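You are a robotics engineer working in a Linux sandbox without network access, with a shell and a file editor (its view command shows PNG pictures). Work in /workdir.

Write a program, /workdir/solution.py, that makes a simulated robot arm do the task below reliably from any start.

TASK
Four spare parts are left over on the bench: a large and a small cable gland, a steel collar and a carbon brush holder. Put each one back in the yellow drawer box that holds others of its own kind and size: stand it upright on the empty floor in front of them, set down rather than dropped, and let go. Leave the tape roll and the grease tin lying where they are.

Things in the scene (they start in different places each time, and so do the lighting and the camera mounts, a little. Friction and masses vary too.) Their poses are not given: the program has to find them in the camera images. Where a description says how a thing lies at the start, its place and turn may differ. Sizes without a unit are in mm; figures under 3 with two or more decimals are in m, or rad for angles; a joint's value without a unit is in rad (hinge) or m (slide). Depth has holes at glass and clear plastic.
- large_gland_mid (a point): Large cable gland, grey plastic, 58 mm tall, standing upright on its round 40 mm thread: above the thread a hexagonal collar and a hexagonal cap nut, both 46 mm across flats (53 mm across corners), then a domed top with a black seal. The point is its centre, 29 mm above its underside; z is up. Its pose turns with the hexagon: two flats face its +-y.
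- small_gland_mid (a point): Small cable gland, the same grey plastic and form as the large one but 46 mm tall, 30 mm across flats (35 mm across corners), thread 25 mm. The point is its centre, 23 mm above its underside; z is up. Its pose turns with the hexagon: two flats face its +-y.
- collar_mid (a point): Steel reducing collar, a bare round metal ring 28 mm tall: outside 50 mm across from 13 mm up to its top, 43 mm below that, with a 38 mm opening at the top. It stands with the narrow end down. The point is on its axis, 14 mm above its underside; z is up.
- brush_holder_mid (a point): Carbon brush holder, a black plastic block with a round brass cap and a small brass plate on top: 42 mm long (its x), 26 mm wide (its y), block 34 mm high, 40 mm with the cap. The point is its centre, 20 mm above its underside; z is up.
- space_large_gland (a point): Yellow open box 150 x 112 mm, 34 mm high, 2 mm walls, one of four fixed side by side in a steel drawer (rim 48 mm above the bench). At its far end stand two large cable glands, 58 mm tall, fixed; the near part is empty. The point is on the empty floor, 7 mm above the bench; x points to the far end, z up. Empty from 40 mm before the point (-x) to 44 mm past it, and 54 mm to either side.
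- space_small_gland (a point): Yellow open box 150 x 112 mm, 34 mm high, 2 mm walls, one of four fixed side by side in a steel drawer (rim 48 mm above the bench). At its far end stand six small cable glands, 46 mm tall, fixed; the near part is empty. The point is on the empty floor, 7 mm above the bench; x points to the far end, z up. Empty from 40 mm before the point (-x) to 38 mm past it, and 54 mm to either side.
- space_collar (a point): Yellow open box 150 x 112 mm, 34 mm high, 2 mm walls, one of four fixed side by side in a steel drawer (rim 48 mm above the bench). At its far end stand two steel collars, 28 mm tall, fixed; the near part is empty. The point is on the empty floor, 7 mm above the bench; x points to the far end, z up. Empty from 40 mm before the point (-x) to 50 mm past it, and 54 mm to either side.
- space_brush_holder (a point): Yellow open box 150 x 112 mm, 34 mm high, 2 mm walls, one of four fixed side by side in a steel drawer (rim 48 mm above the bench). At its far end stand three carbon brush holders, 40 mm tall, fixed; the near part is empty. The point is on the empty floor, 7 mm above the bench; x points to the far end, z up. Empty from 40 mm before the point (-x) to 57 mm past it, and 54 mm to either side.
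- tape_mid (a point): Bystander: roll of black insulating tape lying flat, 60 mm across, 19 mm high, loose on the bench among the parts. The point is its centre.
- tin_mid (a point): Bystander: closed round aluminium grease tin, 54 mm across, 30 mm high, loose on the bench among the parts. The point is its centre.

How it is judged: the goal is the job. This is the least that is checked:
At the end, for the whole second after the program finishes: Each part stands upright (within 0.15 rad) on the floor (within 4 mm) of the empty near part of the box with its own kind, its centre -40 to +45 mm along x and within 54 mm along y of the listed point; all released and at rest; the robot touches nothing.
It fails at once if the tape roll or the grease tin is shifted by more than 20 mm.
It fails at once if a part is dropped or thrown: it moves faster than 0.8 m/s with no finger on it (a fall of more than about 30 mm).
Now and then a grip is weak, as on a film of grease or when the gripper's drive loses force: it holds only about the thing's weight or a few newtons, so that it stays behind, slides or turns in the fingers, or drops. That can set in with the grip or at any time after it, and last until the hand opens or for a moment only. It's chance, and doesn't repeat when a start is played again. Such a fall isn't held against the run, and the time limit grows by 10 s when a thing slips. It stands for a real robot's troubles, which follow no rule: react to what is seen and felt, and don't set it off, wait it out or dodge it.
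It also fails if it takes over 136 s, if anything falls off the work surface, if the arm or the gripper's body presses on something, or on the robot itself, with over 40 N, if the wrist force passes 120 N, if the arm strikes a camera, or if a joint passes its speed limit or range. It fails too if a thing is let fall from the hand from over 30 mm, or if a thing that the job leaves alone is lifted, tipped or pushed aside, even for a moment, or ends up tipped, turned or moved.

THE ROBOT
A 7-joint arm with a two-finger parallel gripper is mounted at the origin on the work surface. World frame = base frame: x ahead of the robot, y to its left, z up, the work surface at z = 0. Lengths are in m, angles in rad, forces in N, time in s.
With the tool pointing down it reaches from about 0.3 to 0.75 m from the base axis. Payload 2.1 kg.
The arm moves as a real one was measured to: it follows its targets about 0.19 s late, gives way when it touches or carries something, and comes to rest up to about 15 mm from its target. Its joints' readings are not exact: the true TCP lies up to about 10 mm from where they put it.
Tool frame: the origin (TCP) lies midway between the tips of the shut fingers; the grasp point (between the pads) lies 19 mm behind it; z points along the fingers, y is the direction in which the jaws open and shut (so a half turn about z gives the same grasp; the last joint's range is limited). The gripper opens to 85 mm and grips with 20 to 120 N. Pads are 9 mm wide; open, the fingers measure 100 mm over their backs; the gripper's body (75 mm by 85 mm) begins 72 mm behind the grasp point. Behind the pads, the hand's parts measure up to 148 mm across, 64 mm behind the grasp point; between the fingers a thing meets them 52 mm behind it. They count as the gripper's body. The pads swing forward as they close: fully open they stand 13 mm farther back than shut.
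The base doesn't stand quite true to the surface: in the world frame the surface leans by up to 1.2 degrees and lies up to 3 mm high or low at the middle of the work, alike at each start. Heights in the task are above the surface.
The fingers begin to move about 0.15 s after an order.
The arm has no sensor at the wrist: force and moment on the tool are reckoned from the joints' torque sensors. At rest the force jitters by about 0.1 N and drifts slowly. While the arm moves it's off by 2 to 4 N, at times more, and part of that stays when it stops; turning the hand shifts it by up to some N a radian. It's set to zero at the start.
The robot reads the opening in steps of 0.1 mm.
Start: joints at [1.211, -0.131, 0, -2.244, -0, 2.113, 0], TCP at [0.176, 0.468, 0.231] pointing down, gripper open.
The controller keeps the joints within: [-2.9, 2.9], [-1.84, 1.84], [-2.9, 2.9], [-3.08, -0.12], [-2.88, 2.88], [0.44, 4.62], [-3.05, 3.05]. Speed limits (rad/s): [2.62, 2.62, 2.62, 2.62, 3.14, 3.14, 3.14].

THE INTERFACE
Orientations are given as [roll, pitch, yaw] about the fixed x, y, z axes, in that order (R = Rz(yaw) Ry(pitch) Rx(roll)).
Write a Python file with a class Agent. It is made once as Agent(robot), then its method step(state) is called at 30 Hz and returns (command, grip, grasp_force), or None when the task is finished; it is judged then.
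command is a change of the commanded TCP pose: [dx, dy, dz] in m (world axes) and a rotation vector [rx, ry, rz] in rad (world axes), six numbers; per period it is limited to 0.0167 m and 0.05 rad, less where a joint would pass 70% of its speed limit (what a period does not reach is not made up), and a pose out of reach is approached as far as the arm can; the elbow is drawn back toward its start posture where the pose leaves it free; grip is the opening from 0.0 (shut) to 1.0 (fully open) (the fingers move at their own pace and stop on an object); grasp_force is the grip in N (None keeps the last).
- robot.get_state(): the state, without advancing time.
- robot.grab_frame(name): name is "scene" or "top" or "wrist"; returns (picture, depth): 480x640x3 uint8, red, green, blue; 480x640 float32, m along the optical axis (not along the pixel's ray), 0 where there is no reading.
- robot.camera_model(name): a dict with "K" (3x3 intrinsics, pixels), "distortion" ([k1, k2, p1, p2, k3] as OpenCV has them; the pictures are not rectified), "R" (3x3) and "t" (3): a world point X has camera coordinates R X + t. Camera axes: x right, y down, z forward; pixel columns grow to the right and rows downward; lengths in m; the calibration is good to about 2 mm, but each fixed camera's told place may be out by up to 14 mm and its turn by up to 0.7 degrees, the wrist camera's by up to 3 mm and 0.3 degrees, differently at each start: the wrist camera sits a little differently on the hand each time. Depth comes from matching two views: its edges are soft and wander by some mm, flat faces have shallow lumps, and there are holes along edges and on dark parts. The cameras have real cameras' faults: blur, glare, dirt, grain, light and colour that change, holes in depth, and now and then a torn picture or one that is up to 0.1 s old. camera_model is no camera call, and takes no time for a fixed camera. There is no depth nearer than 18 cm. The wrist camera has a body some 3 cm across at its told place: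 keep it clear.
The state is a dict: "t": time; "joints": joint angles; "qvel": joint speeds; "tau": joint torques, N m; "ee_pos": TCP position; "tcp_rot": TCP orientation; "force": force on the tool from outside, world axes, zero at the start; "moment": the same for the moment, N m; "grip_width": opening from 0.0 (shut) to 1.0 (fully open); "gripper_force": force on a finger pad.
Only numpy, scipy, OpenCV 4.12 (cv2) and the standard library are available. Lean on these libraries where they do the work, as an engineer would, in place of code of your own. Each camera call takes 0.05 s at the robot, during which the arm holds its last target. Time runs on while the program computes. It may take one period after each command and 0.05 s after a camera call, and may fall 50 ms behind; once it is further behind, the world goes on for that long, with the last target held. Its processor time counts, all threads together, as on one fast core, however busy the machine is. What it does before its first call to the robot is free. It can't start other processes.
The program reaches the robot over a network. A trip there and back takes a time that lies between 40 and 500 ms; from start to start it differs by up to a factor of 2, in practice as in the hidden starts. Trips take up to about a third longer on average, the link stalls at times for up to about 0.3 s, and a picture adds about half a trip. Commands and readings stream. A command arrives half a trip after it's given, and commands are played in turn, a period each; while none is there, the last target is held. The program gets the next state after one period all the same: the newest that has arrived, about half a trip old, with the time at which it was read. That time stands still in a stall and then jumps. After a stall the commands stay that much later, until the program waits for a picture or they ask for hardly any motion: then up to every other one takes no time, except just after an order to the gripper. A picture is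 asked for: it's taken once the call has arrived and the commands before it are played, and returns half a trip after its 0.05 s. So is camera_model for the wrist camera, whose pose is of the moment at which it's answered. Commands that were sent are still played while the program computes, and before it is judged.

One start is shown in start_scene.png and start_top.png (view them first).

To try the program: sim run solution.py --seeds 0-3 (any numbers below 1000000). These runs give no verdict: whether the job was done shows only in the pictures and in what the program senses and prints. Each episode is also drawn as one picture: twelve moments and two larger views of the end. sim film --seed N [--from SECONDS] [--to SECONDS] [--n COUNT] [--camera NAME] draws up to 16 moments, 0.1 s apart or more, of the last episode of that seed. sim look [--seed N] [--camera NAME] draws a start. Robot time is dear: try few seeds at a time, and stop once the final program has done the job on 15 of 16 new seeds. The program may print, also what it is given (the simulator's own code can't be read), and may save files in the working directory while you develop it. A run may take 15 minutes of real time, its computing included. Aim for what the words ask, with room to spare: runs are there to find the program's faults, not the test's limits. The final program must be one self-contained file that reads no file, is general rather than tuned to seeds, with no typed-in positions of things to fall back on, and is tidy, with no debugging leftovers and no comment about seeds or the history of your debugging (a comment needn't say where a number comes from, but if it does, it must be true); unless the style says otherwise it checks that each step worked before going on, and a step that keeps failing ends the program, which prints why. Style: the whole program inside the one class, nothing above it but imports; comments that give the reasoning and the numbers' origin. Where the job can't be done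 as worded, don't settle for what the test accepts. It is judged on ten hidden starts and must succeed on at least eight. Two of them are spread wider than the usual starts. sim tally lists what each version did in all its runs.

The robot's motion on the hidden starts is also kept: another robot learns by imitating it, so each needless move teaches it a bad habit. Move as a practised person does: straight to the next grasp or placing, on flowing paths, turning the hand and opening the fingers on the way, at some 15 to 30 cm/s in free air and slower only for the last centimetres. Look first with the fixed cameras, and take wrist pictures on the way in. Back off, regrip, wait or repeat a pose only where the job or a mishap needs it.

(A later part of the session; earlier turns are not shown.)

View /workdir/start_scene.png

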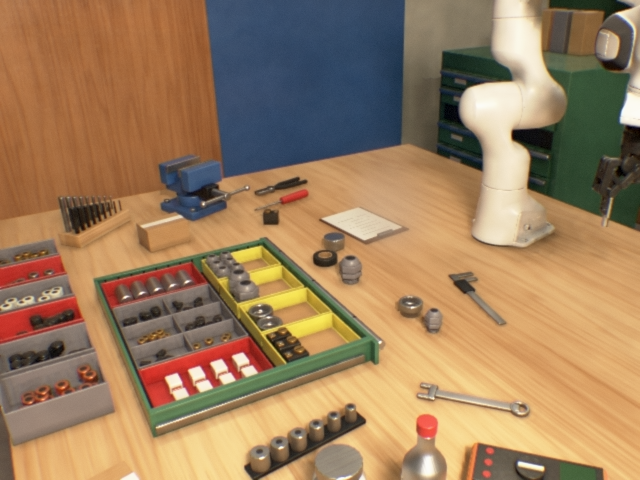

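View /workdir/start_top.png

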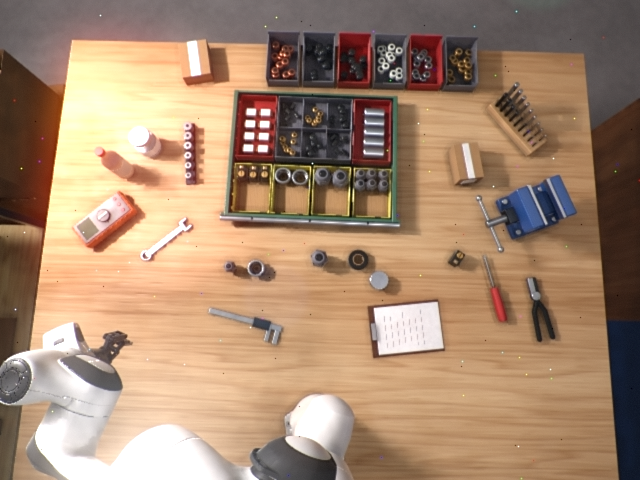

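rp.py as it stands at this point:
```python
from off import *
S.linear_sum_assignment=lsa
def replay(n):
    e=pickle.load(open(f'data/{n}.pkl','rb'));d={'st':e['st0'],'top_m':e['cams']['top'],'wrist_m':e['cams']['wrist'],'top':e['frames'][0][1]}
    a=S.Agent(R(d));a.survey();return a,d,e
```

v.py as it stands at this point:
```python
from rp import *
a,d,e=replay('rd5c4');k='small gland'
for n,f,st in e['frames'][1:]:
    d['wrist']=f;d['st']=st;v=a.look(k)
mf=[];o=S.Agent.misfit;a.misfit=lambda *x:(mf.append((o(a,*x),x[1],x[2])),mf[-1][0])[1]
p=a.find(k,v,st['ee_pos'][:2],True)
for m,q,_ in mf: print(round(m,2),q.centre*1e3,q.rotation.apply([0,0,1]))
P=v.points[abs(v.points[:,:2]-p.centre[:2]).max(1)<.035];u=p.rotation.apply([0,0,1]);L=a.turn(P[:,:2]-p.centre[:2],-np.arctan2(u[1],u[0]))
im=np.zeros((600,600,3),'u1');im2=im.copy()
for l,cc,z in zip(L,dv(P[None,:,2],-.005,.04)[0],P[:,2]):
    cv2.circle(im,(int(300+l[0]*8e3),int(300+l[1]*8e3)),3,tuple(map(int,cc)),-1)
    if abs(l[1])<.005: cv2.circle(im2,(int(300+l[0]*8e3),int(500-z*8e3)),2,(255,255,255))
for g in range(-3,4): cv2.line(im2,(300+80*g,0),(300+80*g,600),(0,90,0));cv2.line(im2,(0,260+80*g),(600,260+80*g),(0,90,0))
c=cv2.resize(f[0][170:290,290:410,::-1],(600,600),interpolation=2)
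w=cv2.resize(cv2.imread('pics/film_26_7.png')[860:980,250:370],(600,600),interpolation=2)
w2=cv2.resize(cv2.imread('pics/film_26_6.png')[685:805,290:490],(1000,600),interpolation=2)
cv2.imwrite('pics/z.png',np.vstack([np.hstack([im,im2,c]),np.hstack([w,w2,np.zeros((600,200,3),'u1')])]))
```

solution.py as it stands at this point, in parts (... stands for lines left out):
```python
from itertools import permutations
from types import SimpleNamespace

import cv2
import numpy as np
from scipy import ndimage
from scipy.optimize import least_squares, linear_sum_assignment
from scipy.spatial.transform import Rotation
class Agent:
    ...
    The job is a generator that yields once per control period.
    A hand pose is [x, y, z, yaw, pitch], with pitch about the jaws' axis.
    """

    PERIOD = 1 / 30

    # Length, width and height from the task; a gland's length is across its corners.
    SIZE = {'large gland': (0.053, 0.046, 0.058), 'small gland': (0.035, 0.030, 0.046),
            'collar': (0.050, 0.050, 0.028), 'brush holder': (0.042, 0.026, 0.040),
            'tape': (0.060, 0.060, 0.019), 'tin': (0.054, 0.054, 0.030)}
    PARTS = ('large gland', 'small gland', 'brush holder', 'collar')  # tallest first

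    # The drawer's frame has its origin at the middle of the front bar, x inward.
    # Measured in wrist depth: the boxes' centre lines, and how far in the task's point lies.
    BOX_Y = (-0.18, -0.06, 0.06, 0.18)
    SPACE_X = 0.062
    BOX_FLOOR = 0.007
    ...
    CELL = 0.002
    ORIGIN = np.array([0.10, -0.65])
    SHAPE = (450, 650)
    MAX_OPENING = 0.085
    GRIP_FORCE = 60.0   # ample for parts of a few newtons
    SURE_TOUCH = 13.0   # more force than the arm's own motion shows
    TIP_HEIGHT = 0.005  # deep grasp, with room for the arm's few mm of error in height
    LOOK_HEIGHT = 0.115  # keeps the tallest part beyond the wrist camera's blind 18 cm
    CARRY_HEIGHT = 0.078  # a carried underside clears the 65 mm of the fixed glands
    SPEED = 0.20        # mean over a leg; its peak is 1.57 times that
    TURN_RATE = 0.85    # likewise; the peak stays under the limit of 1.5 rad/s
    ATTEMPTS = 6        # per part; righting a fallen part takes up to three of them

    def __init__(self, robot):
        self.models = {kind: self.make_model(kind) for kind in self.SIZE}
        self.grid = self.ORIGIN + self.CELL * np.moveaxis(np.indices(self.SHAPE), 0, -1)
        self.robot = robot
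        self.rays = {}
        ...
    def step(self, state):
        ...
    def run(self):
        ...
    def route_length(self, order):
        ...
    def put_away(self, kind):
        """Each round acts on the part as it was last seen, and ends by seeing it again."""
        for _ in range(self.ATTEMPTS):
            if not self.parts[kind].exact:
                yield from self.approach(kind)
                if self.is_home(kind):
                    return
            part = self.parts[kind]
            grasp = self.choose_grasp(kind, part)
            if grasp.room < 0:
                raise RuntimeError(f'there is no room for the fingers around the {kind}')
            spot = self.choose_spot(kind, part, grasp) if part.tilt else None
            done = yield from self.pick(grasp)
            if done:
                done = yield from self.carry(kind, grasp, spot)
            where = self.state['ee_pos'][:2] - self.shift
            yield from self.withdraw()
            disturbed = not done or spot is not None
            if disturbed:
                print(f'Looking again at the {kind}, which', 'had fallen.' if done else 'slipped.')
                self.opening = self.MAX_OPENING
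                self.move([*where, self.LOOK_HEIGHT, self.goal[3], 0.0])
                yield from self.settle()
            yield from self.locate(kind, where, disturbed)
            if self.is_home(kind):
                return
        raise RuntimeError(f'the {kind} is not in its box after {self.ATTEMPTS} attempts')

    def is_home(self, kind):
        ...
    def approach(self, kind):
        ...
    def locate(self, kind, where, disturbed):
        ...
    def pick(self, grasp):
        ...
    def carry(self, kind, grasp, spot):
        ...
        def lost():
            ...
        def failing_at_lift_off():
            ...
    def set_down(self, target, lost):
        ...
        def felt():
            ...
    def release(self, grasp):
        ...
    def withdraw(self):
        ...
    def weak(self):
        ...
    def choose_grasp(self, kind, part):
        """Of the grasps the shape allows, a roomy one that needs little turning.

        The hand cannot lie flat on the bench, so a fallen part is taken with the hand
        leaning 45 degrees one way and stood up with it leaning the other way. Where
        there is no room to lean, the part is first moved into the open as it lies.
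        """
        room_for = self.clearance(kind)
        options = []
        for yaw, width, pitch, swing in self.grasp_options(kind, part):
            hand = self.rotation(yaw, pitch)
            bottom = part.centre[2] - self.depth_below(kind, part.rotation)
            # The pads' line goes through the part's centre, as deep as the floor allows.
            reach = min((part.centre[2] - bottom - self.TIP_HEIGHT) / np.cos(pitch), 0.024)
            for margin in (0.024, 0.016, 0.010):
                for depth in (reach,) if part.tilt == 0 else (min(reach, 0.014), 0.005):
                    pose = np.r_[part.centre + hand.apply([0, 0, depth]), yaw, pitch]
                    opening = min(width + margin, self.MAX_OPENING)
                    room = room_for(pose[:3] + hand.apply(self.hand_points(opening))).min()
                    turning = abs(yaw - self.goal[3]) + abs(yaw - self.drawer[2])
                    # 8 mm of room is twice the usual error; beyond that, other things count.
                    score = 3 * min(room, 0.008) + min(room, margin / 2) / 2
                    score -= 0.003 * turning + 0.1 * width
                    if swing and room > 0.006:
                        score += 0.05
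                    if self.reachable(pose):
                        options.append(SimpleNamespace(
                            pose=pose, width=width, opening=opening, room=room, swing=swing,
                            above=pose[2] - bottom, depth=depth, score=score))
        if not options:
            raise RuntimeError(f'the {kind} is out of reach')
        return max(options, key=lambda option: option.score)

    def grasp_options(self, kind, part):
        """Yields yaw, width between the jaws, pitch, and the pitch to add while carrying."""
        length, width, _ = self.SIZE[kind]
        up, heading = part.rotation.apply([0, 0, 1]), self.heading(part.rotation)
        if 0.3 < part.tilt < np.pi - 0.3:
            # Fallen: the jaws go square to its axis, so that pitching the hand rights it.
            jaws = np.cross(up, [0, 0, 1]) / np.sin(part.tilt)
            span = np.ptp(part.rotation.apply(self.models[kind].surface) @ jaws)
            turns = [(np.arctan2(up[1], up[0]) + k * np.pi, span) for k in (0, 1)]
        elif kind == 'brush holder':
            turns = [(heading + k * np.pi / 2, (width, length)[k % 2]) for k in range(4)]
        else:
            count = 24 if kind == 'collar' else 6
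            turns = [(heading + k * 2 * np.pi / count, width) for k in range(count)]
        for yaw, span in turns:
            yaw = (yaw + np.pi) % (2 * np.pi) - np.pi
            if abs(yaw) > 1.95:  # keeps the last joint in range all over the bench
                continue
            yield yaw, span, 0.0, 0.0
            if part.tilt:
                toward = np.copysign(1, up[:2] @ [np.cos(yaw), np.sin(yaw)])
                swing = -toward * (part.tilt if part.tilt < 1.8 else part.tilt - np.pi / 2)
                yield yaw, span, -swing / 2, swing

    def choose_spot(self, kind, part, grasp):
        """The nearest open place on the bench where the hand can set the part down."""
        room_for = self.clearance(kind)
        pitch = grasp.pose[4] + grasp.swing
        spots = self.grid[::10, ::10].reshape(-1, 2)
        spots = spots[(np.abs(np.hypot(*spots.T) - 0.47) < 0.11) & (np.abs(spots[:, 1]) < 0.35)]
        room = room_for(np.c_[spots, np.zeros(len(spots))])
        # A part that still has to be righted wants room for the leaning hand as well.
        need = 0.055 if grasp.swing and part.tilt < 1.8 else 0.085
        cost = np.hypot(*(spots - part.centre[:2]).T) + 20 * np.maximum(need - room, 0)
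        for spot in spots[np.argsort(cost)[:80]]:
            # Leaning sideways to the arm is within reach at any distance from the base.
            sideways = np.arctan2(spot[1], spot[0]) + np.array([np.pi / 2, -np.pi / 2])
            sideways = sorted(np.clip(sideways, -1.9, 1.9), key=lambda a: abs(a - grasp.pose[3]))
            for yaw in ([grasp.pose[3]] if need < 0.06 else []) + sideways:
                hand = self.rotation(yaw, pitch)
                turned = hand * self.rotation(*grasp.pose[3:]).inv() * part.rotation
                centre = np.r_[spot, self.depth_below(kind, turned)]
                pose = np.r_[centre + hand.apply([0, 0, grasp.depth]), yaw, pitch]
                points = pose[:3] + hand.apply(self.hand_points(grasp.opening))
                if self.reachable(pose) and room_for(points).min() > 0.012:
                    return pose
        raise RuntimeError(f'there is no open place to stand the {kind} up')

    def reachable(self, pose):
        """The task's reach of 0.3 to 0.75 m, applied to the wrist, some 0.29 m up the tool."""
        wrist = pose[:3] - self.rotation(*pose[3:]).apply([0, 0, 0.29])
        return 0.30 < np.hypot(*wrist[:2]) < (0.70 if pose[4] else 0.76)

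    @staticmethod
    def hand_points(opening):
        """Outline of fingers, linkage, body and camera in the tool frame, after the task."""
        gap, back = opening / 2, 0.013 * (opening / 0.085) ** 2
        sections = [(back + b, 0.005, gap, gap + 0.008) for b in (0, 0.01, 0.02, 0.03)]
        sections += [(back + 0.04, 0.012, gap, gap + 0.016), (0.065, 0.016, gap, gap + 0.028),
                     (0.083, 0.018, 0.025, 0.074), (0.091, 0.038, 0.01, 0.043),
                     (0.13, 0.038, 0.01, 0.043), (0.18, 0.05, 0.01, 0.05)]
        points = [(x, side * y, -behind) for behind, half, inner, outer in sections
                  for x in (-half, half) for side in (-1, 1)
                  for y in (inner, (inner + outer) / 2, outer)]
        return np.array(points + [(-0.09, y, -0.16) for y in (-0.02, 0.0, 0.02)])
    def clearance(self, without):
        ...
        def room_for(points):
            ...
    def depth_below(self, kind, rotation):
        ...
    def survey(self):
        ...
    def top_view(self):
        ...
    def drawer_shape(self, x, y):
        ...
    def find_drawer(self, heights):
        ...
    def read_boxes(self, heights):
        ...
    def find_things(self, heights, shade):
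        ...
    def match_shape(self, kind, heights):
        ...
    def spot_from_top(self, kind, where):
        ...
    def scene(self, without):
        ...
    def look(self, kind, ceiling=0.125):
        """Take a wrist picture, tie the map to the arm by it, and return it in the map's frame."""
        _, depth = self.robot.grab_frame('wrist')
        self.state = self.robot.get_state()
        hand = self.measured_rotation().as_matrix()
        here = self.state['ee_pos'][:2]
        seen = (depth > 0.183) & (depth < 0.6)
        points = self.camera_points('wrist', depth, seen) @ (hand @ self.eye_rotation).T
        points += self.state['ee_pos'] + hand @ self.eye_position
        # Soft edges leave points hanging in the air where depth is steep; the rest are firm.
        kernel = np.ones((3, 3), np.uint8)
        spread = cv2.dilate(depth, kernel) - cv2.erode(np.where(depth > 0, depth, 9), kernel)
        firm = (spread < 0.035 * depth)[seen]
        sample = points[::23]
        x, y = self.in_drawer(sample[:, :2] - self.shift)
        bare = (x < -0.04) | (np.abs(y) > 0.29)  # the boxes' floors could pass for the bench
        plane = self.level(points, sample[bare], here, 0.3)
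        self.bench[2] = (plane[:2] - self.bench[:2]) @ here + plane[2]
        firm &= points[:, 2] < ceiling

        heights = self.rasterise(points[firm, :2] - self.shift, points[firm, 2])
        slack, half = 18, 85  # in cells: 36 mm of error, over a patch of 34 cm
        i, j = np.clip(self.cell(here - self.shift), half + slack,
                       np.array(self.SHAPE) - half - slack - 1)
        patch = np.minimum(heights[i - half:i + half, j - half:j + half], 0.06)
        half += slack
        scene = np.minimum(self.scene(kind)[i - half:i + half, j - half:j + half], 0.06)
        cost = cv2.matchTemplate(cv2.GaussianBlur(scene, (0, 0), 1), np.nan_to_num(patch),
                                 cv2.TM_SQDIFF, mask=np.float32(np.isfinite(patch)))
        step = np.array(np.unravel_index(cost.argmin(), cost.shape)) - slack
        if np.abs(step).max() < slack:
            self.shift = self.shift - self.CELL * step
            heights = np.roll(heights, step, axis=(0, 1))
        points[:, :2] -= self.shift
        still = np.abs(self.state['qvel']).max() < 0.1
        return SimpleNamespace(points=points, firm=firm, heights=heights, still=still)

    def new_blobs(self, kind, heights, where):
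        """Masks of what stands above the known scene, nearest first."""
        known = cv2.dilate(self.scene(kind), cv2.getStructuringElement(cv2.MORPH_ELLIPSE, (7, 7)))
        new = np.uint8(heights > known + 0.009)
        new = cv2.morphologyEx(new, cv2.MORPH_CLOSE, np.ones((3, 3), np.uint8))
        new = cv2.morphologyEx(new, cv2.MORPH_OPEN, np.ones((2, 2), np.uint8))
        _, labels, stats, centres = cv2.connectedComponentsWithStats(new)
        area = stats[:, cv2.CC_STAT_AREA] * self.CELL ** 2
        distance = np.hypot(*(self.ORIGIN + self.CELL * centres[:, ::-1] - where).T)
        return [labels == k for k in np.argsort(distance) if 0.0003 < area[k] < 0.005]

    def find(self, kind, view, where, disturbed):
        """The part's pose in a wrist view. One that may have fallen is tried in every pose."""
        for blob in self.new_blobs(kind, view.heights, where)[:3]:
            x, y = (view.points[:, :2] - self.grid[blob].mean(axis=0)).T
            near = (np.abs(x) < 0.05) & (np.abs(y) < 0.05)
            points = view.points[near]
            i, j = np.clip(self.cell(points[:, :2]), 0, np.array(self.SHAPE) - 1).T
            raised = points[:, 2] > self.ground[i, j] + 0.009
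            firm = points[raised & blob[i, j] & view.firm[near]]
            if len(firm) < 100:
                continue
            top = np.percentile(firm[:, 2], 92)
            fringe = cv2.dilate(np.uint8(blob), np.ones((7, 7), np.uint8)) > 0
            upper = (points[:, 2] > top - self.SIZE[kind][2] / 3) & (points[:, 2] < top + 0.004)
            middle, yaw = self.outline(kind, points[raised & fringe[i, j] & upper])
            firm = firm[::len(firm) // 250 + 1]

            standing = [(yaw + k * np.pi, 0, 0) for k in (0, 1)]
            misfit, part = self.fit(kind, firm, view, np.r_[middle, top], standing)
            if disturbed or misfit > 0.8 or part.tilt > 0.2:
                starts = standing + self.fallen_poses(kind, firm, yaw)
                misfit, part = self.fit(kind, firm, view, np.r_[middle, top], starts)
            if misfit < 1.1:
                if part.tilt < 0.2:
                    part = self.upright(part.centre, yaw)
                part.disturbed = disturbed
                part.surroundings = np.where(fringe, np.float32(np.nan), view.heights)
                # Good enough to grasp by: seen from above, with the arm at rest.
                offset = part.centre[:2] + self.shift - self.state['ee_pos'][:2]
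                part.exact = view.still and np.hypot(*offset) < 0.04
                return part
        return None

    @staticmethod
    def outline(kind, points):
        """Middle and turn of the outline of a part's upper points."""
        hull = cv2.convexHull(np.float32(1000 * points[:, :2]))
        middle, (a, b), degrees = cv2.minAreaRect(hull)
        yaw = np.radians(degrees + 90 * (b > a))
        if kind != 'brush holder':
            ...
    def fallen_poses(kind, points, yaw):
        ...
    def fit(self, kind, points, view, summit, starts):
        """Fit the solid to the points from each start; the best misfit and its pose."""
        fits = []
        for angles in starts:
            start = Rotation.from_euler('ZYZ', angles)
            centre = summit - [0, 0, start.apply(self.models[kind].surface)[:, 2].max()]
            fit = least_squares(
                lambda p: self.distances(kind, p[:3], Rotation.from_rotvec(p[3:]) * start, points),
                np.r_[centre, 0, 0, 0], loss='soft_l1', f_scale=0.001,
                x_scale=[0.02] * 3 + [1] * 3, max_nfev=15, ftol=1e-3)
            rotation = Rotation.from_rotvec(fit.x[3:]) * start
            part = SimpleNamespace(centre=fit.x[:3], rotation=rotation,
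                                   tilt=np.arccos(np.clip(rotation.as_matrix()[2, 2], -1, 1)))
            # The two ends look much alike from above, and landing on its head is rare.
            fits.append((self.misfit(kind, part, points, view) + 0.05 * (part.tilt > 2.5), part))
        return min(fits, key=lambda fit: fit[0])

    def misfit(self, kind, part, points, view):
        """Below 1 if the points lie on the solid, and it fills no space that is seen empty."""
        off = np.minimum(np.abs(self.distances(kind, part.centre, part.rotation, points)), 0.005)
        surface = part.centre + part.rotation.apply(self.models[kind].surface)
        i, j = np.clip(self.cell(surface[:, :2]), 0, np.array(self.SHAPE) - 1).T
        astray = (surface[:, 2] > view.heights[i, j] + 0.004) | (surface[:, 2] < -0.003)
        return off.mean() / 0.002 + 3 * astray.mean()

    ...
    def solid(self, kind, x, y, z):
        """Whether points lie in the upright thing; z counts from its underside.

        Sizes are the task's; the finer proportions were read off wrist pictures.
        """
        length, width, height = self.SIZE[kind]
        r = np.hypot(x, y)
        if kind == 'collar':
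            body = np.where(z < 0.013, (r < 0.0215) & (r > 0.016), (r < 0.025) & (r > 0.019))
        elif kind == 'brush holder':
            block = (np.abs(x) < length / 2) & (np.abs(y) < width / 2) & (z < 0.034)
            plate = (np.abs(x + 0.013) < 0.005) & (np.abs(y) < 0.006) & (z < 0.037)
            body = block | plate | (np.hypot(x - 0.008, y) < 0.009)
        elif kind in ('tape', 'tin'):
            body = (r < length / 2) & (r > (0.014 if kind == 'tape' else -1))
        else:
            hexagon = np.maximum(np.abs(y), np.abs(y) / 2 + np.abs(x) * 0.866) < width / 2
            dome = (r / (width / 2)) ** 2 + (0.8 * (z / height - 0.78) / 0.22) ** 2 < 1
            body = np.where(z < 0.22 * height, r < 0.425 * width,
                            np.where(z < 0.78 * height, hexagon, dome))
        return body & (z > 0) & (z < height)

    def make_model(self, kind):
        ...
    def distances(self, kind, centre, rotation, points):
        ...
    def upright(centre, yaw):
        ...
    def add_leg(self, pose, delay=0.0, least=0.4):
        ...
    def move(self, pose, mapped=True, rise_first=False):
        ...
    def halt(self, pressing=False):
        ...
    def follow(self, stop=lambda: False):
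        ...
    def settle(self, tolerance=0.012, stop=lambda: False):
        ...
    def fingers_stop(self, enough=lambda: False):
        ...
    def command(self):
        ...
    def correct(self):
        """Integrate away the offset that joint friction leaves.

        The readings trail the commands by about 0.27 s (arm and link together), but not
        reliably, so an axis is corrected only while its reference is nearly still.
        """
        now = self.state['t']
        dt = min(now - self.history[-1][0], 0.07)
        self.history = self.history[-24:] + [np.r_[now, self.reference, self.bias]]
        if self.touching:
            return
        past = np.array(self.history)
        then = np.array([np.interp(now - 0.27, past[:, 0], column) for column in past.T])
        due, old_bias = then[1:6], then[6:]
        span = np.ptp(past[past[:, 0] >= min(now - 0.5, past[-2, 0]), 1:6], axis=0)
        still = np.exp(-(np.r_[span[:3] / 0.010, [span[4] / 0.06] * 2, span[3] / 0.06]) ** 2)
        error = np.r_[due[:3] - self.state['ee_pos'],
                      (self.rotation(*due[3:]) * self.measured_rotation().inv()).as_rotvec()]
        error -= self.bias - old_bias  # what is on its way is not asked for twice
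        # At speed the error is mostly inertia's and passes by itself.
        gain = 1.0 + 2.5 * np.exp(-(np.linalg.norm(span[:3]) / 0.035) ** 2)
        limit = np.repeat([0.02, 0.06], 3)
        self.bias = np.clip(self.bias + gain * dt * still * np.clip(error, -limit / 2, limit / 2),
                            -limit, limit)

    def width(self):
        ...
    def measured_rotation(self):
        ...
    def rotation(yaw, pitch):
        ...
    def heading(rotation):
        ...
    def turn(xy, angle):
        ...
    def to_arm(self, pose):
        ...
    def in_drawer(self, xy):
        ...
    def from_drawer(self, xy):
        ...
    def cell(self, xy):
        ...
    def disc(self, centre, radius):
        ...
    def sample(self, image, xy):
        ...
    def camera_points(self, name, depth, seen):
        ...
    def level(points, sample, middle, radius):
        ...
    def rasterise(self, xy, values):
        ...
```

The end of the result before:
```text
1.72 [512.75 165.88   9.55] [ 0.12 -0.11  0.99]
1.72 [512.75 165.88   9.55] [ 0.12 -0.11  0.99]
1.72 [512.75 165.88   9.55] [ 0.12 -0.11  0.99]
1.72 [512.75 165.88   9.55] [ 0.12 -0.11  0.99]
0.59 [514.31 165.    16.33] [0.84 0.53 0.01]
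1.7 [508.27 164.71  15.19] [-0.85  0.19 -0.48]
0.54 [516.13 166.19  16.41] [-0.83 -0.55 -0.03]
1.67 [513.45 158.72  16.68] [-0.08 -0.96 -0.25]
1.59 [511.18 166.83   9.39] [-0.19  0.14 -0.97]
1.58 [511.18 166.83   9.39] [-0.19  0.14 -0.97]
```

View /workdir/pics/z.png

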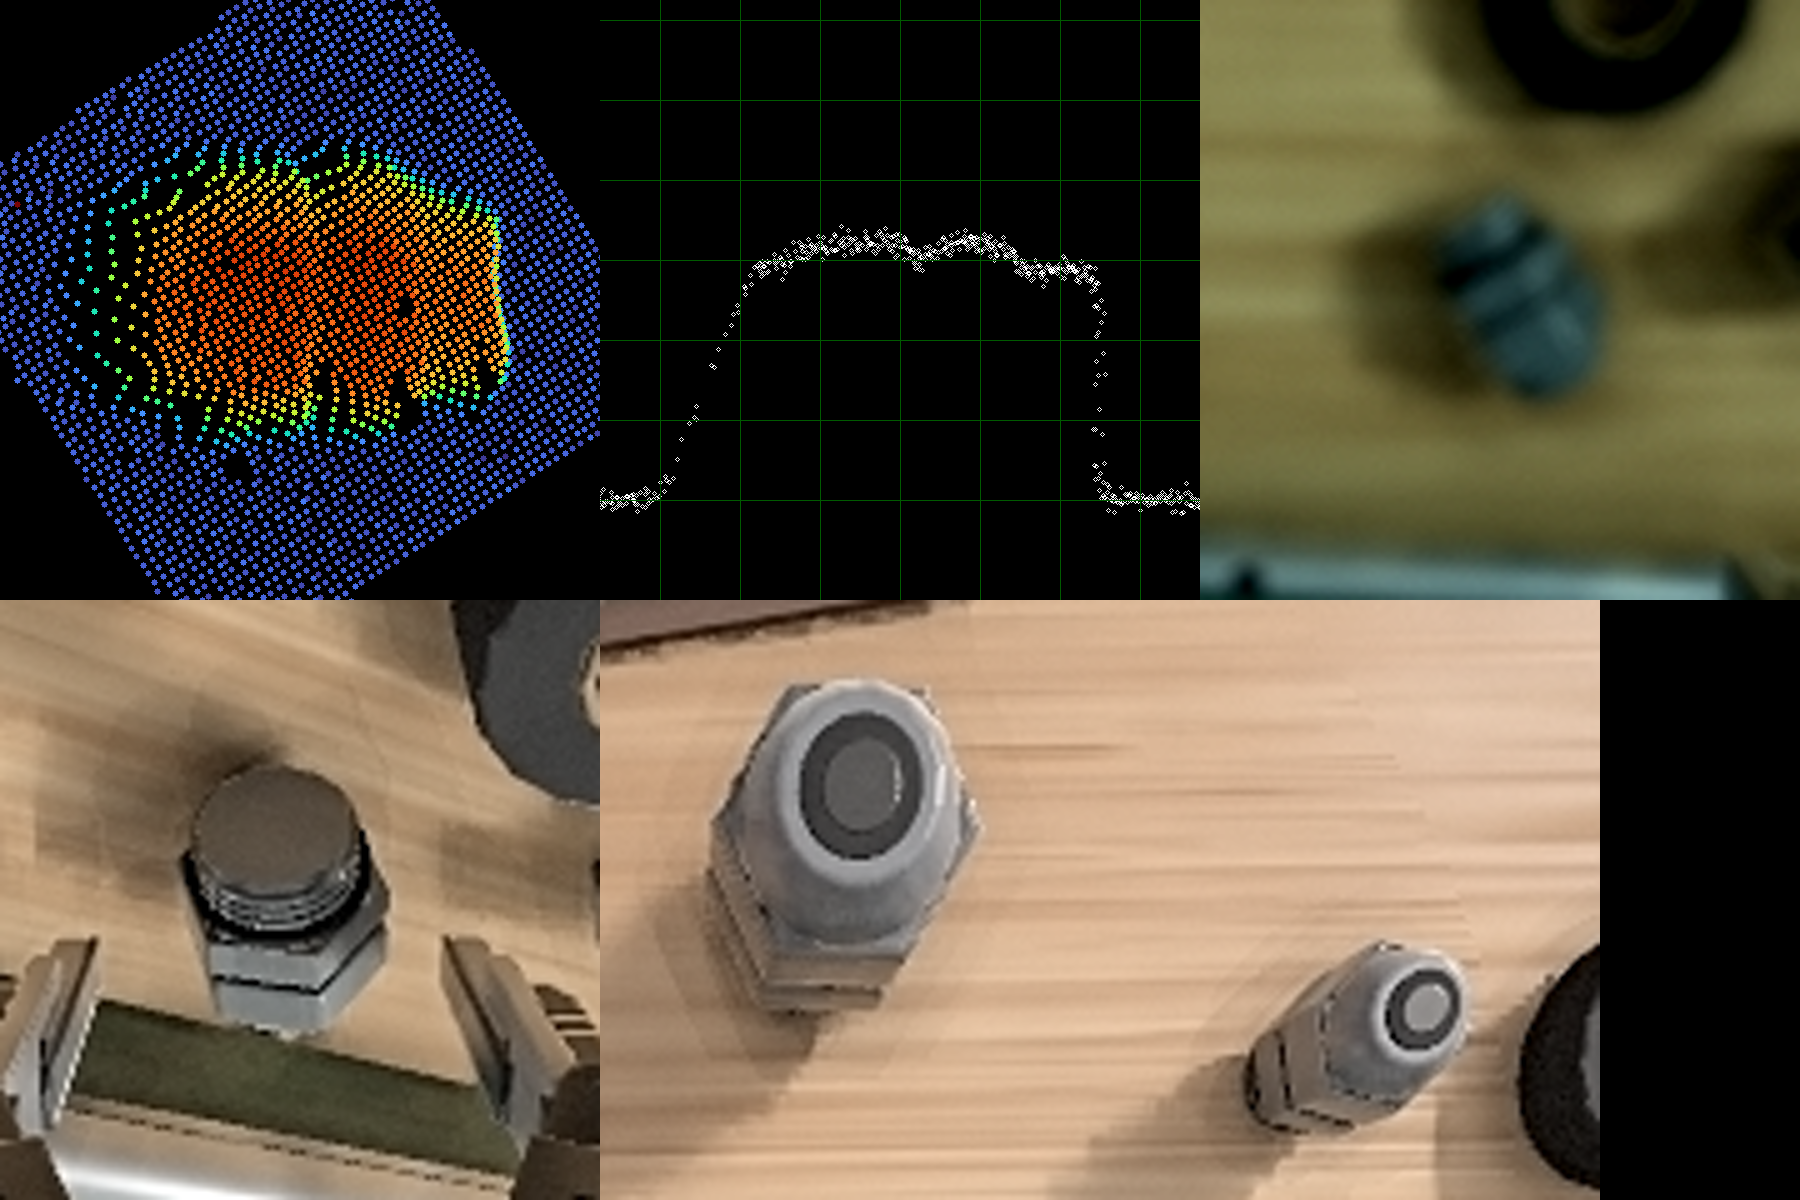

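```bash
cd /workdir; cat > gather.py <<'E'
from rp import *
out=[]
for fn in sorted(glob.glob('data/r*.pkl')):
    n=fn[5:-4];a,d,e=replay(n);log=e['log'];T=np.array([l[0]['t'] for l in log])
    for nm,f,st in e['frames'][1:]:
        if nm!='wrist' or st['gripper_force']>3: continue
        d['wrist']=f;d['st']=st;here=st['ee_pos'][:2]-a.shift
        k=min(a.PARTS,key=lambda k:min(np.hypot(*(a.parts[k].centre[:2]-here)),np.hypot(*(a.spaces[k]-here))))
        if n=='rd5c4': k='small gland'
        v=a.look(k);got=[];o=S.Agent.fit;a.fit=lambda *x:(got.append((x,o(a,*x))),got[-1][1])[1]
        p=a.find(k,v,here,False)
        if p is None: print('miss',n,k,st['t']);continue
        a.parts[k]=p;x,(m,q)=got[-1]
        if n=='rd5c4' and q.tilt>1: q.rotation=q.rotation*S.Rotation.from_euler('y',np.pi)
        out.append((k,x[1],v.heights,q.centre,q.rotation,p.tilt,n,x[3],a.heading(p.rotation)))
pickle.dump(out,open('data/obs.pkl','wb'));print(len(out))
E
python3 gather.py; cat > v.py <<'E'
from rp import *
O=pickle.load(open('data/obs.pkl','rb'));im=np.zeros((900,1600,3),'u1');a=replay('rd5c4')[0]
for c,k in enumerate(['large gland','small gland']):
    H=a.SIZE[k][2];sc=800/H
    for o in O:
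        if o[0]!=k: continue
        L=o[4].inv().apply(o[1]-o[3])
        for l in L: cv2.circle(im,(int(c*800+20+np.hypot(*l[:2])*sc),int(450-l[2]*sc)),1+(o[5]>0),(0,255,255) if o[5] else (255,255,255),-1)
    r,z=np.meshgrid(np.arange(700)/sc,(850-np.arange(900))/sc);m=a.solid(k,0*r,r,z);cv2.drawContours(im,cv2.findContours(m.astype('u1'),0,2,offset=(c*800+20,0))[0],-1,(0,0,255))
    for g in range(11): cv2.line(im,(0,50+80*g),(1600,50+80*g),(0,90,0))
    for g in range(7): x=int(c*800+20+g*.005*sc);cv2.line(im,(x,0),(x,900),(0,90,0))
cv2.imwrite('pics/z.png',im)
E
python3 v.py
```

View /workdir/pics/z.png

```text
70
```

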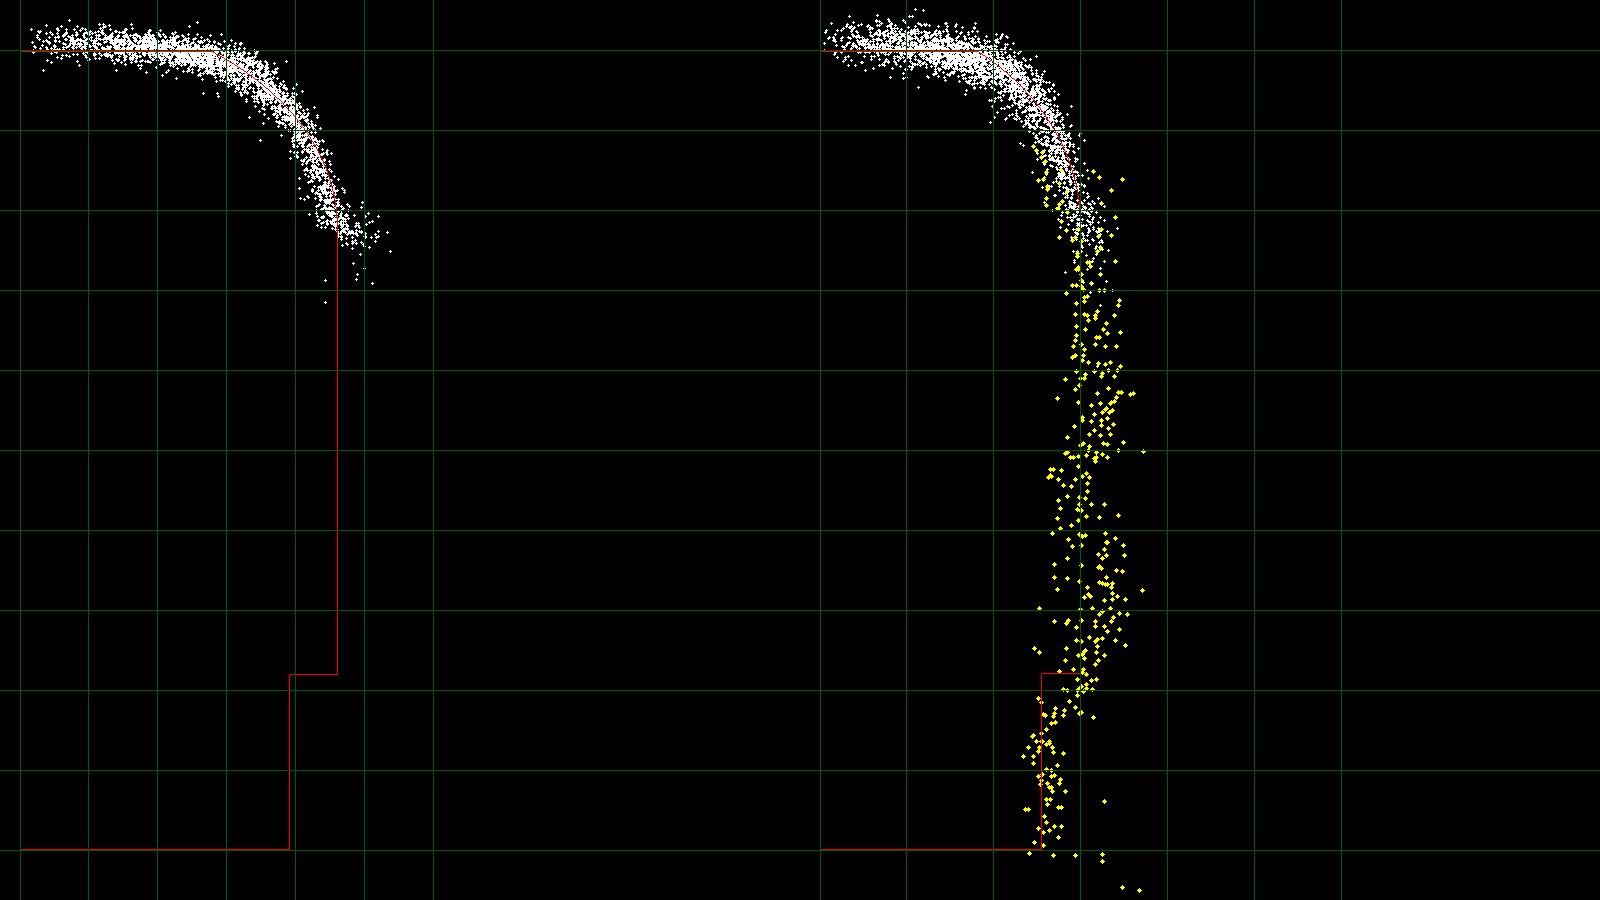

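```bash
cd /workdir; cat > p1.py <<'E'
exec(open('p.py').read())
between("            dome = (r","        return body &",'''            level = z / height
            rise = (level - 0.79) / 0.21
            dome = r < width / 2 * (0.96 - 0.18 * rise - 0.16 * rise ** 6)
            thread = r < (0.020 if kind == 'large gland' else 0.0125)
            body = np.select([level < 0.23, level < 0.43, level < 0.53, level < 0.79],
                             [thread, hexagon, r < 0.46 * width, hexagon], dome)
''')
rep("firm = firm[::len(firm) // 250 + 1]","firm = firm[::len(firm) // 600 + 1]")
open('solution.py','w').write(s)
E
python3 p1.py; python3 gather.py; cat > v.py <<'E'
from rp import *
from types import SimpleNamespace as N
O=pickle.load(open('data/obs.pkl','rb'));a=replay('rd5c4')[0]
for k in a.PARTS:
  for o in O:
    if o[0]!=k: continue
    v=N(heights=o[2]);y=o[8];r=[]
    if o[5]==0: sets=[[(y,0,0),(y+np.pi,0,0)],[(y,np.pi,0),(y+np.pi,np.pi,0)]]
    else:
        u=o[4].apply([0,0,1]);h=np.arctan2(u[1],u[0]);sets=[[(h+j*np.pi,np.pi/2,s) for s in ((np.pi/6,0) if 'gland' in k else np.arange(4)*np.pi/2)] for j in (0,1)];print('lying',u)
    for st in sets:
        m,p=a.fit(k,o[1],v,o[7],st);d=np.minimum(abs(a.distances(k,p.centre,p.rotation,o[1])),.005)
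        r+=[m,d.mean()/.002,np.sqrt((d**2).mean())/.002]
    print(k,o[6],len(o[1]),np.array(r))
E
python3 v.py
```

```text
70
large gland r3a07 481 [0.36 0.26 0.35 0.59 0.44 0.56]
large gland r3a07 460 [0.31 0.23 0.28 0.57 0.4  0.5 ]
large gland r3ea5 408 [0.46 0.27 0.35 0.69 0.44 0.57]
large gland r3ea5 584 [0.3  0.26 0.33 0.57 0.45 0.55]
large gland r4b76 474 [0.42 0.28 0.35 0.72 0.46 0.57]
large gland r4b76 600 [0.36 0.25 0.32 0.62 0.44 0.55]
large gland rcf6e 403 [0.38 0.29 0.36 0.61 0.45 0.57]
large gland rcf6e 541 [0.31 0.23 0.29 0.61 0.41 0.51]
large gland rd003 509 [0.37 0.27 0.34 0.63 0.46 0.56]
large gland rd003 587 [0.28 0.25 0.31 0.53 0.43 0.54]
large gland rfb8f 537 [0.41 0.26 0.33 0.62 0.46 0.56]
large gland rfb8f 454 [0.32 0.25 0.31 0.53 0.41 0.52]
small gland r3a07 289 [0.51 0.26 0.32 0.86 0.36 0.44]
small gland r3a07 527 [0.38 0.24 0.3  0.54 0.34 0.42]
small gland r3a07 344 [0.5  0.27 0.33 0.67 0.36 0.44]
small gland r3ea5 334 [0.49 0.29 0.36 0.73 0.36 0.44]
small gland r3ea5 312 [0.29 0.25 0.32 0.49 0.35 0.43]
small gland r4b76 302 [0.54 0.27 0.35 0.74 0.36 0.44]
small gland r4b76 335 [0.37 0.26 0.31 0.55 0.35 0.43]
small gland rcf6e 329 [0.65 0.28 0.35 0.84 0.37 0.45]
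small gland rcf6e 572 [0.37 0.25 0.32 0.61 0.35 0.43]
small gland rd003 328 [0.63 0.27 0.33 0.87 0.38 0.46]
small gland rd003 302 [0.28 0.24 0.3  0.5  0.36 0.44]
small gland rd5c4 372 [0.7  0.27 0.33 0.89 0.36 0.44]
lying [0.84 0.54 0.05]
small gland rd5c4 368 [0.46 0.22 0.28 0.44 0.31 0.37]
lying [-0.09 -0.99 -0.11]
small gland rf279 272 [0.68 0.45 0.62 0.7  0.52 0.7 ]
small gland rfb8f 307 [0.53 0.31 0.39 0.71 0.42 0.51]
small gland rfb8f 316 [0.32 0.25 0.33 0.55 0.35 0.45]
brush holder r3a07 301 [0.42 0.29 0.39 0.91 0.67 0.84]
brush holder r3a07 464 [0.42 0.27 0.33 1.33 0.74 0.9 ]
brush holder r3ea5 547 [0.39 0.27 0.34 1.01 0.68 0.84]
brush holder r3ea5 523 [0.31 0.27 0.33 0.9  0.66 0.81]
brush holder r4b76 306 [0.44 0.27 0.32 1.48 0.7  0.86]
brush holder r4b76 483 [0.41 0.25 0.32 1.45 0.66 0.83]
brush holder rcf6e 515 [0.46 0.28 0.35 1.42 0.67 0.84]
brush holder rcf6e 502 [0.31 0.26 0.33 1.44 0.71 0.88]
brush holder rd003 479 [0.48 0.27 0.34 1.2  0.63 0.78]
brush holder rd003 438 [0.42 0.27 0.33 1.04 0.65 0.8 ]
brush holder rf279 520 [0.42 0.29 0.36 0.9  0.69 0.84]
lying [ 0.5   0.87 -0.01]
brush holder rf279 318 [0.65 0.45 0.71 0.71 0.45 0.71]
lying [0.52 0.85 0.  ]
brush holder rf279 416 [0.39 0.28 0.34 0.53 0.29 0.37]
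brush holder rfb8f 517 [0.52 0.29 0.36 1.28 0.64 0.79]
brush holder rfb8f 498 [0.46 0.26 0.33 0.82 0.61 0.77]
brush holder rfb8f 333 [0.36 0.28 0.36 1.04 0.66 0.8 ]
brush holder rfb8f 455 [0.47 0.25 0.31 1.34 0.62 0.77]
collar r3a07 447 [0.54 0.28 0.34 0.98 0.44 0.57]
collar r3a07 320 [0.46 0.25 0.31 0.9  0.39 0.48]
collar r3a07 341 [0.61 0.29 0.38 1.28 0.38 0.46]
collar r3ea5 428 [0.46 0.27 0.34 0.92 0.4  0.51]
collar r3ea5 375 [0.37 0.26 0.32 1.16 0.37 0.45]
collar r4b76 479 [0.58 0.27 0.34 1.26 0.4  0.48]
collar r4b76 585 [0.61 0.26 0.32 1.34 0.41 0.49]
collar r4b76 400 [0.58 0.3  0.37 1.36 0.4  0.49]
collar r4b76 322 [0.62 0.26 0.32 1.02 0.42 0.51]
collar r4b76 336 [0.69 0.3  0.38 1.37 0.42 0.5 ]
collar r4b76 319 [0.6  0.26 0.33 0.89 0.48 0.59]
collar r4b76 392 [0.59 0.28 0.35 1.4  0.43 0.52]
collar r4b76 332 [0.56 0.25 0.31 0.89 0.51 0.63]
collar r4b76 402 [0.67 0.29 0.36 0.72 0.43 0.55]
collar r4b76 346 [0.55 0.25 0.32 1.29 0.42 0.5 ]
collar r4b76 379 [0.64 0.28 0.35 0.8  0.46 0.57]
collar rcf6e 512 [0.44 0.28 0.34 1.3  0.41 0.49]
collar rcf6e 575 [0.57 0.27 0.33 0.94 0.39 0.47]
collar rd003 432 [0.51 0.29 0.36 1.29 0.38 0.45]
collar rd003 361 [0.49 0.25 0.31 0.98 0.4  0.5 ]
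collar rf279 529 [0.56 0.29 0.36 0.98 0.4  0.51]
collar rf279 472 [0.38 0.26 0.33 1.24 0.39 0.47]
collar rf279 351 [0.44 0.27 0.34 0.92 0.41 0.51]
collar rfb8f 379 [0.48 0.3  0.37 1.34 0.39 0.47]
collar rfb8f 340 [0.51 0.25 0.31 1.05 0.42 0.51]
```

```bash
cd /workdir; cat > p1.py <<'E'
exec(open('p.py').read())
rep('''        points = self.camera_points('wrist', depth, seen) @ (hand @ self.eye_rotation).T
        points += self.state['ee_pos'] + hand @ self.eye_position
''','''        axes, eye = hand @ self.eye_rotation, self.state['ee_pos'] + hand @ self.eye_position
        points = eye + self.camera_points('wrist', depth, seen) @ axes.T
''')
between("        heights = self.rasterise(points[firm","    def new_blobs",'''        heights = self.rasterise(points[firm, :2] - self.shift, points[firm, 2])
        heights = self.register(kind, heights, here - self.shift)
        points[:, :2] -= self.shift

        def sees_past(solid):
            """Which of these points the camera has looked right through."""
            xy = solid[:, :2] + self.shift
            local = (np.c_[xy, solid[:, 2] + xy @ plane[:2] + plane[2]] - eye) @ axes
            u, v, _ = np.rint(self.cameras['wrist']['K'] @ local.T / local[:, 2]).astype(int)
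            return nearest[v.clip(0, 479), u.clip(0, 639)] > local[:, 2] + 0.005

        nearest = cv2.erode(depth, kernel)
        return SimpleNamespace(points=points, firm=firm, heights=heights, sees_past=sees_past,
                               still=np.abs(self.state['qvel']).max() < 0.12)

    def register(self, kind, heights, where):
        """Slide a wrist height map into place on the scene, and correct the shift by as much."""
        slack, half = 20, 85  # in cells: 40 mm of error, over a patch of 34 cm
        i, j = np.clip(self.cell(where), half + slack, np.array(self.SHAPE) - half - slack - 1)
        patch = np.minimum(heights[i - half:i + half, j - half:j + half], 0.06)
        half += slack
        scene = np.minimum(self.scene(kind)[i - half:i + half, j - half:j + half], 0.06)
        cost = cv2.matchTemplate(cv2.GaussianBlur(scene, (0, 0), 1), np.nan_to_num(patch),
                                 cv2.TM_SQDIFF, mask=np.float32(np.isfinite(patch)))
        step = np.array(np.unravel_index(cost.argmin(), cost.shape)) - slack
        if np.abs(step).max() == slack:  # nothing in view to go by
            return heights
        self.shift = self.shift - self.CELL * step
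        return np.roll(heights, step, axis=(0, 1))

''')
between("        i, j = np.clip(self.cell(surface","        return off.mean()",'''        astray = view.sees_past(surface) | (surface[:, 2] < -0.003)
''')
rep("misfit > 0.8 or","misfit > 0.5 or");rep("if misfit < 1.1:","if misfit < 0.9:")
rep("+ 0.05 * (part.tilt > 2.5)","+ 0.02 * (part.tilt > 2.5)")
rep("ATTEMPTS = 6        # per part; righting a fallen part takes up to three of them","ATTEMPTS = 8        # per part; righting a fallen part takes up to three of them")
# planning
between("        options = []\n","    def choose_spot",'''        bottom = part.centre[2] - self.depth_below(kind, part.rotation)
        options = []
        for yaw, width, pitch, swing in self.grasp_options(kind, part):
            hand = self.rotation(yaw, pitch)
            # The pads' line goes through the part's centre, as deep as the floor allows.
            # A part that lies awkwardly may also be taken less deep, or off centre.
            deep = min((part.centre[2] - bottom - self.TIP_HEIGHT) / np.cos(pitch), 0.024)
            offsets = [(0, 0, deep)]
            if part.tilt:
                offsets = [(aside, 0, depth) for depth in (min(deep, 0.016), 0.007)
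                           for aside in ((0,) if swing else (0, -0.007, 0.007))]
            for offset, margin in product(offsets, (0.024, 0.016, 0.010, 0.006)):
                pose = np.r_[part.centre + hand.apply(offset), yaw, pitch]
                opening = min(width + margin, self.MAX_OPENING)
                room = room_for(pose[:3] + hand.apply(self.hand_points(opening))).min()
                turning = abs(yaw - self.goal[3]) + abs(yaw - self.drawer[2])
                # 8 mm of room is twice the usual error; beyond that, other things count.
                score = 3 * min(room, 0.008, margin / 2) + min(room, margin / 2) / 2
                score += 0.1 * (offset[2] - width) - 0.4 * abs(offset[0]) - 0.003 * turning
                if swing and min(room, margin / 2) > 0.006:
                    score += 0.05
                if self.reachable(pose):
                    options.append(SimpleNamespace(
                        pose=pose, width=width, opening=opening, room=room, swing=swing,
                        above=pose[2] - bottom, offset=offset, score=score))
        if not options:
            raise RuntimeError(f'the {kind} is out of reach')
        return max(options, key=lambda option: option.score)

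    def grasp_options(self, kind, part):
        """Yields yaw, width between the jaws, pitch, and the pitch to add while carrying."""
        length, width, height = self.SIZE[kind]
        up, heading = part.rotation.apply([0, 0, 1]), self.heading(part.rotation)
        lying = 0.3 < part.tilt < np.pi - 0.3
        if lying:
            # Jaws square to its axis can right it; jaws on its ends can only move it.
            jaws = np.cross(up, [0, 0, 1]) / np.sin(part.tilt)
            across = np.ptp(part.rotation.apply(self.models[kind].surface) @ jaws)
            heading, widths = np.arctan2(up[1], up[0]), [across, height] * 2
        else:
            widths = {'brush holder': [width, length] * 2, 'collar': [width] * 24}.get(
                kind, [width] * 6)
        for k, span in enumerate(widths):
            yaw = (heading + 2 * np.pi * k / len(widths) + np.pi) % (2 * np.pi) - np.pi
            if abs(yaw) > 1.95:  # keeps the last joint in range all over the bench
                continue
            yield yaw, span, 0.0, 0.0
            if part.tilt and not (lying and k % 2):
                # A part on its head is first turned onto its side.
                angle = part.tilt if part.tilt < 1.8 else part.tilt - np.pi / 2
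                toward = np.copysign(1, up[:2] @ [np.cos(yaw), np.sin(yaw)])
                for sign in (toward,) if lying else (1, -1):
                    yield yaw, span, sign * angle / 2, -sign * angle

''')
rep("hand.apply([0, 0, grasp.depth])","hand.apply(grasp.offset)")
rep("import permutations","import permutations, product")
between("    def reachable","    @staticmethod\n    def hand_points",'''    def reachable(self, pose):
        """The task's reach of 0.3 to 0.75 m, applied to the wrist, some 0.29 m up the tool.

        A tool that points far outward comes in line with the forearm, where the wrist
        has to spin round.
        """
        tool = self.rotation(*pose[3:]).apply([0, 0, 1])
        wrist = np.hypot(*(pose[:2] - 0.29 * tool[:2]))
        outward = tool[:2] @ pose[:2] / np.hypot(*pose[:2])
        return outward < 0.3 and 0.29 < wrist < (0.70 if pose[4] else 0.77)

''')
rep('''        limit = np.repeat([0.02, 0.06], 3)
        self.bias = np.clip(self.bias + gain * dt * still * np.clip(error, -limit / 2, limit / 2),
                            -limit, limit)''','''        limit = np.repeat([0.025, 0.3], 3)
        self.bias = np.clip(self.bias + gain * dt * still * np.clip(error, -limit / 3, limit / 3),
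                            -limit, limit)''')
rep("if grasp.room < 0:","if grasp.room < -0.0015:")
open('solution.py','w').write(s)
E
python3 p1.py; cat > v.py <<'E'
from rp import *
for n in ('rd5c4','rf279','rcf6e','rd003'):
    a,d,e=replay(n)
    for nm,f,st in e['frames'][1:]:
        if nm!='wrist' or st['gripper_force']>3: continue
        d['wrist']=f;d['st']=st;here=st['ee_pos'][:2]-a.shift
        k=min(a.PARTS,key=lambda k:min(np.hypot(*(a.parts[k].centre[:2]-here)),np.hypot(*(a.spaces[k]-here))))
        if n=='rd5c4': k='small gland'
        if n=='rf279': k='collar' if st['t']<15 else 'brush holder'
        v=a.look(k);mf=[];o=S.Agent.misfit;a.misfit=lambda *x:(mf.append((o(a,*x),x[1])),mf[-1][0])[1]
        t=time.process_time();p=a.find(k,v,here,True);t=time.process_time()-t;a.parts[k]=p;mf.sort(key=lambda m:m[0]);u=mf[0][1].rotation.apply([0,0,1])
        alt=[m for m in mf if m[1].rotation.apply([0,0,1])@u<.8][0]
        print(n,k,u,round(mf[0][0],2),'alt',round(alt[0],2),alt[1].rotation.apply([0,0,1]),'%.2fs'%t,abs(st['qvel']).max().round(2))
        if p.tilt:
            a.goal[3]=st['tcp_rot'][2];t=time.process_time();g=a.choose_grasp(k,p);print('   ',g,a.choose_spot(k,p,g),time.process_time()-t)
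E
python3 v.py
```

```text
rd5c4 small gland [0.05 0.04 1.  ] 0.27 alt 0.38 [-0.04 -0.02 -1.  ] 0.25s 0.09
rd5c4 small gland [0.84 0.54 0.  ] 0.22 alt 0.36 [-0.84 -0.54 -0.05] 0.26s 0.08
    namespace(pose=array([0.51, 0.17, 0.01, 0.57, 0.  ]), width=np.float64(0.033349378360499546), opening=np.float64(0.057349378360499546), room=np.float64(0.013000000268220901), swing=0.0, above=np.float64(0.005000000000000001), offset=(0, 0, np.float64(0.010786070287555741)), score=np.float64(0.024288240276453626)) [0.46 0.07 0.01 1.72 0.  ] 0.09298676399999994
rf279 collar [-0. -0.  1.] 0.31 alt 0.67 [-0.01  0.01 -1.  ] 0.27s 0.02
rf279 collar [ 0. -0.  1.] 0.29 alt 0.6 [-0.02 -0.01 -1.  ] 0.28s 0.05
rf279 collar [-0.   -0.01  1.  ] 0.26 alt 0.83 [-0.14  0.04 -0.99] 0.27s 0.03
rf279 collar [ 0. -0.  1.] 0.28 alt 0.69 [ 0.01  0.03 -1.  ] 0.23s 0.46
rf279 brush holder [-0.01  0.    1.  ] 0.29 alt 0.9 [-0.1  -0.18 -0.98] 0.40s 0.1
rf279 brush holder [ 0.5   0.87 -0.01] 0.55 alt 0.88 [ 0.73 -0.68 -0.01] 0.41s 0.04
    namespace(pose=array([ 0.58, -0.22,  0.01, -0.52,  0.  ]), width=0.04, opening=0.05, room=np.float64(0.004999999888241291), swing=0.0, above=np.float64(0.005000000000000001), offset=(-0.007, 0, np.float64(0.00775322076012249)), score=np.float64(0.008410975437395331)) [ 0.4  -0.3   0.01 -1.9   0.  ] 0.05065370000000069
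rf279 brush holder [0.52 0.85 0.  ] 0.28 alt 0.39 [-0.61 -0.79  0.01] 0.37s 0.03
    namespace(pose=array([ 0.59, -0.22,  0.01, -0.55,  0.  ]), width=0.04, opening=0.05, room=np.float64(0.004999999888241291), swing=0.0, above=np.float64(0.0055926338258227085), offset=(0, 0, 0.007), score=np.float64(0.010997469844926142)) [ 0.4  -0.31  0.01 -1.9   0.  ] 0.0451496269999998
rcf6e collar [-0.   -0.01  1.  ] 0.28 alt 0.84 [-0.16  0.03 -0.99] 0.24s 0.03
rcf6e collar [-0. -0.  1.] 0.29 alt 0.57 [ 0.  0. -1.] 0.29s 0.42
rcf6e small gland [0.03 0.04 1.  ] 0.29 alt 0.38 [-0.01 -0.04 -1.  ] 0.21s 0.04
rcf6e small gland [ 0.02 -0.03  1.  ] 0.26 alt 0.4 [-0.03  0.05 -1.  ] 0.32s 0.48
rcf6e brush holder [-0.01  0.    1.  ] 0.29 alt 0.89 [ 0.21  0.2  -0.96] 0.41s 0.05
rcf6e brush holder [-0.    0.01  1.  ] 0.26 alt 0.95 [ 0.99 -0.03  0.16] 0.41s 0.45
rcf6e large gland [-0.01  0.01  1.  ] 0.29 alt 0.48 [-0.01  0.01 -1.  ] 0.26s 0.04
rcf6e large gland [ 0.   -0.01  1.  ] 0.24 alt 0.47 [-0.03  0.03 -1.  ] 0.31s 0.44
rd003 collar [ 0.01 -0.    1.  ] 0.3 alt 0.94 [-0.16  0.04 -0.99] 0.27s 0.07
rd003 collar [0.   0.01 1.  ] 0.25 alt 0.7 [-0.    0.01 -1.  ] 0.25s 0.43
rd003 brush holder [-0.01 -0.    1.  ] 0.27 alt 0.96 [-0.24  0.2  -0.95] 0.42s 0.04
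rd003 brush holder [-0.01 -0.01  1.  ] 0.27 alt 0.78 [ 0.98 -0.06 -0.17] 0.44s 0.39
rd003 large gland [ 0.01 -0.01  1.  ] 0.27 alt 0.49 [-0.03  0.02 -1.  ] 0.24s 0.06
rd003 large gland [ 0.01 -0.    1.  ] 0.26 alt 0.49 [-0.04  0.02 -1.  ] 0.23s 0.43
rd003 small gland [ 0.09 -0.07  0.99] 0.32 alt 0.48 [-0.08  0.08 -0.99] 0.27s 0.06
rd003 small gland [-0.02  0.    1.  ] 0.25 alt 0.37 [-0.    0.02 -1.  ] 0.25s 0.42
```

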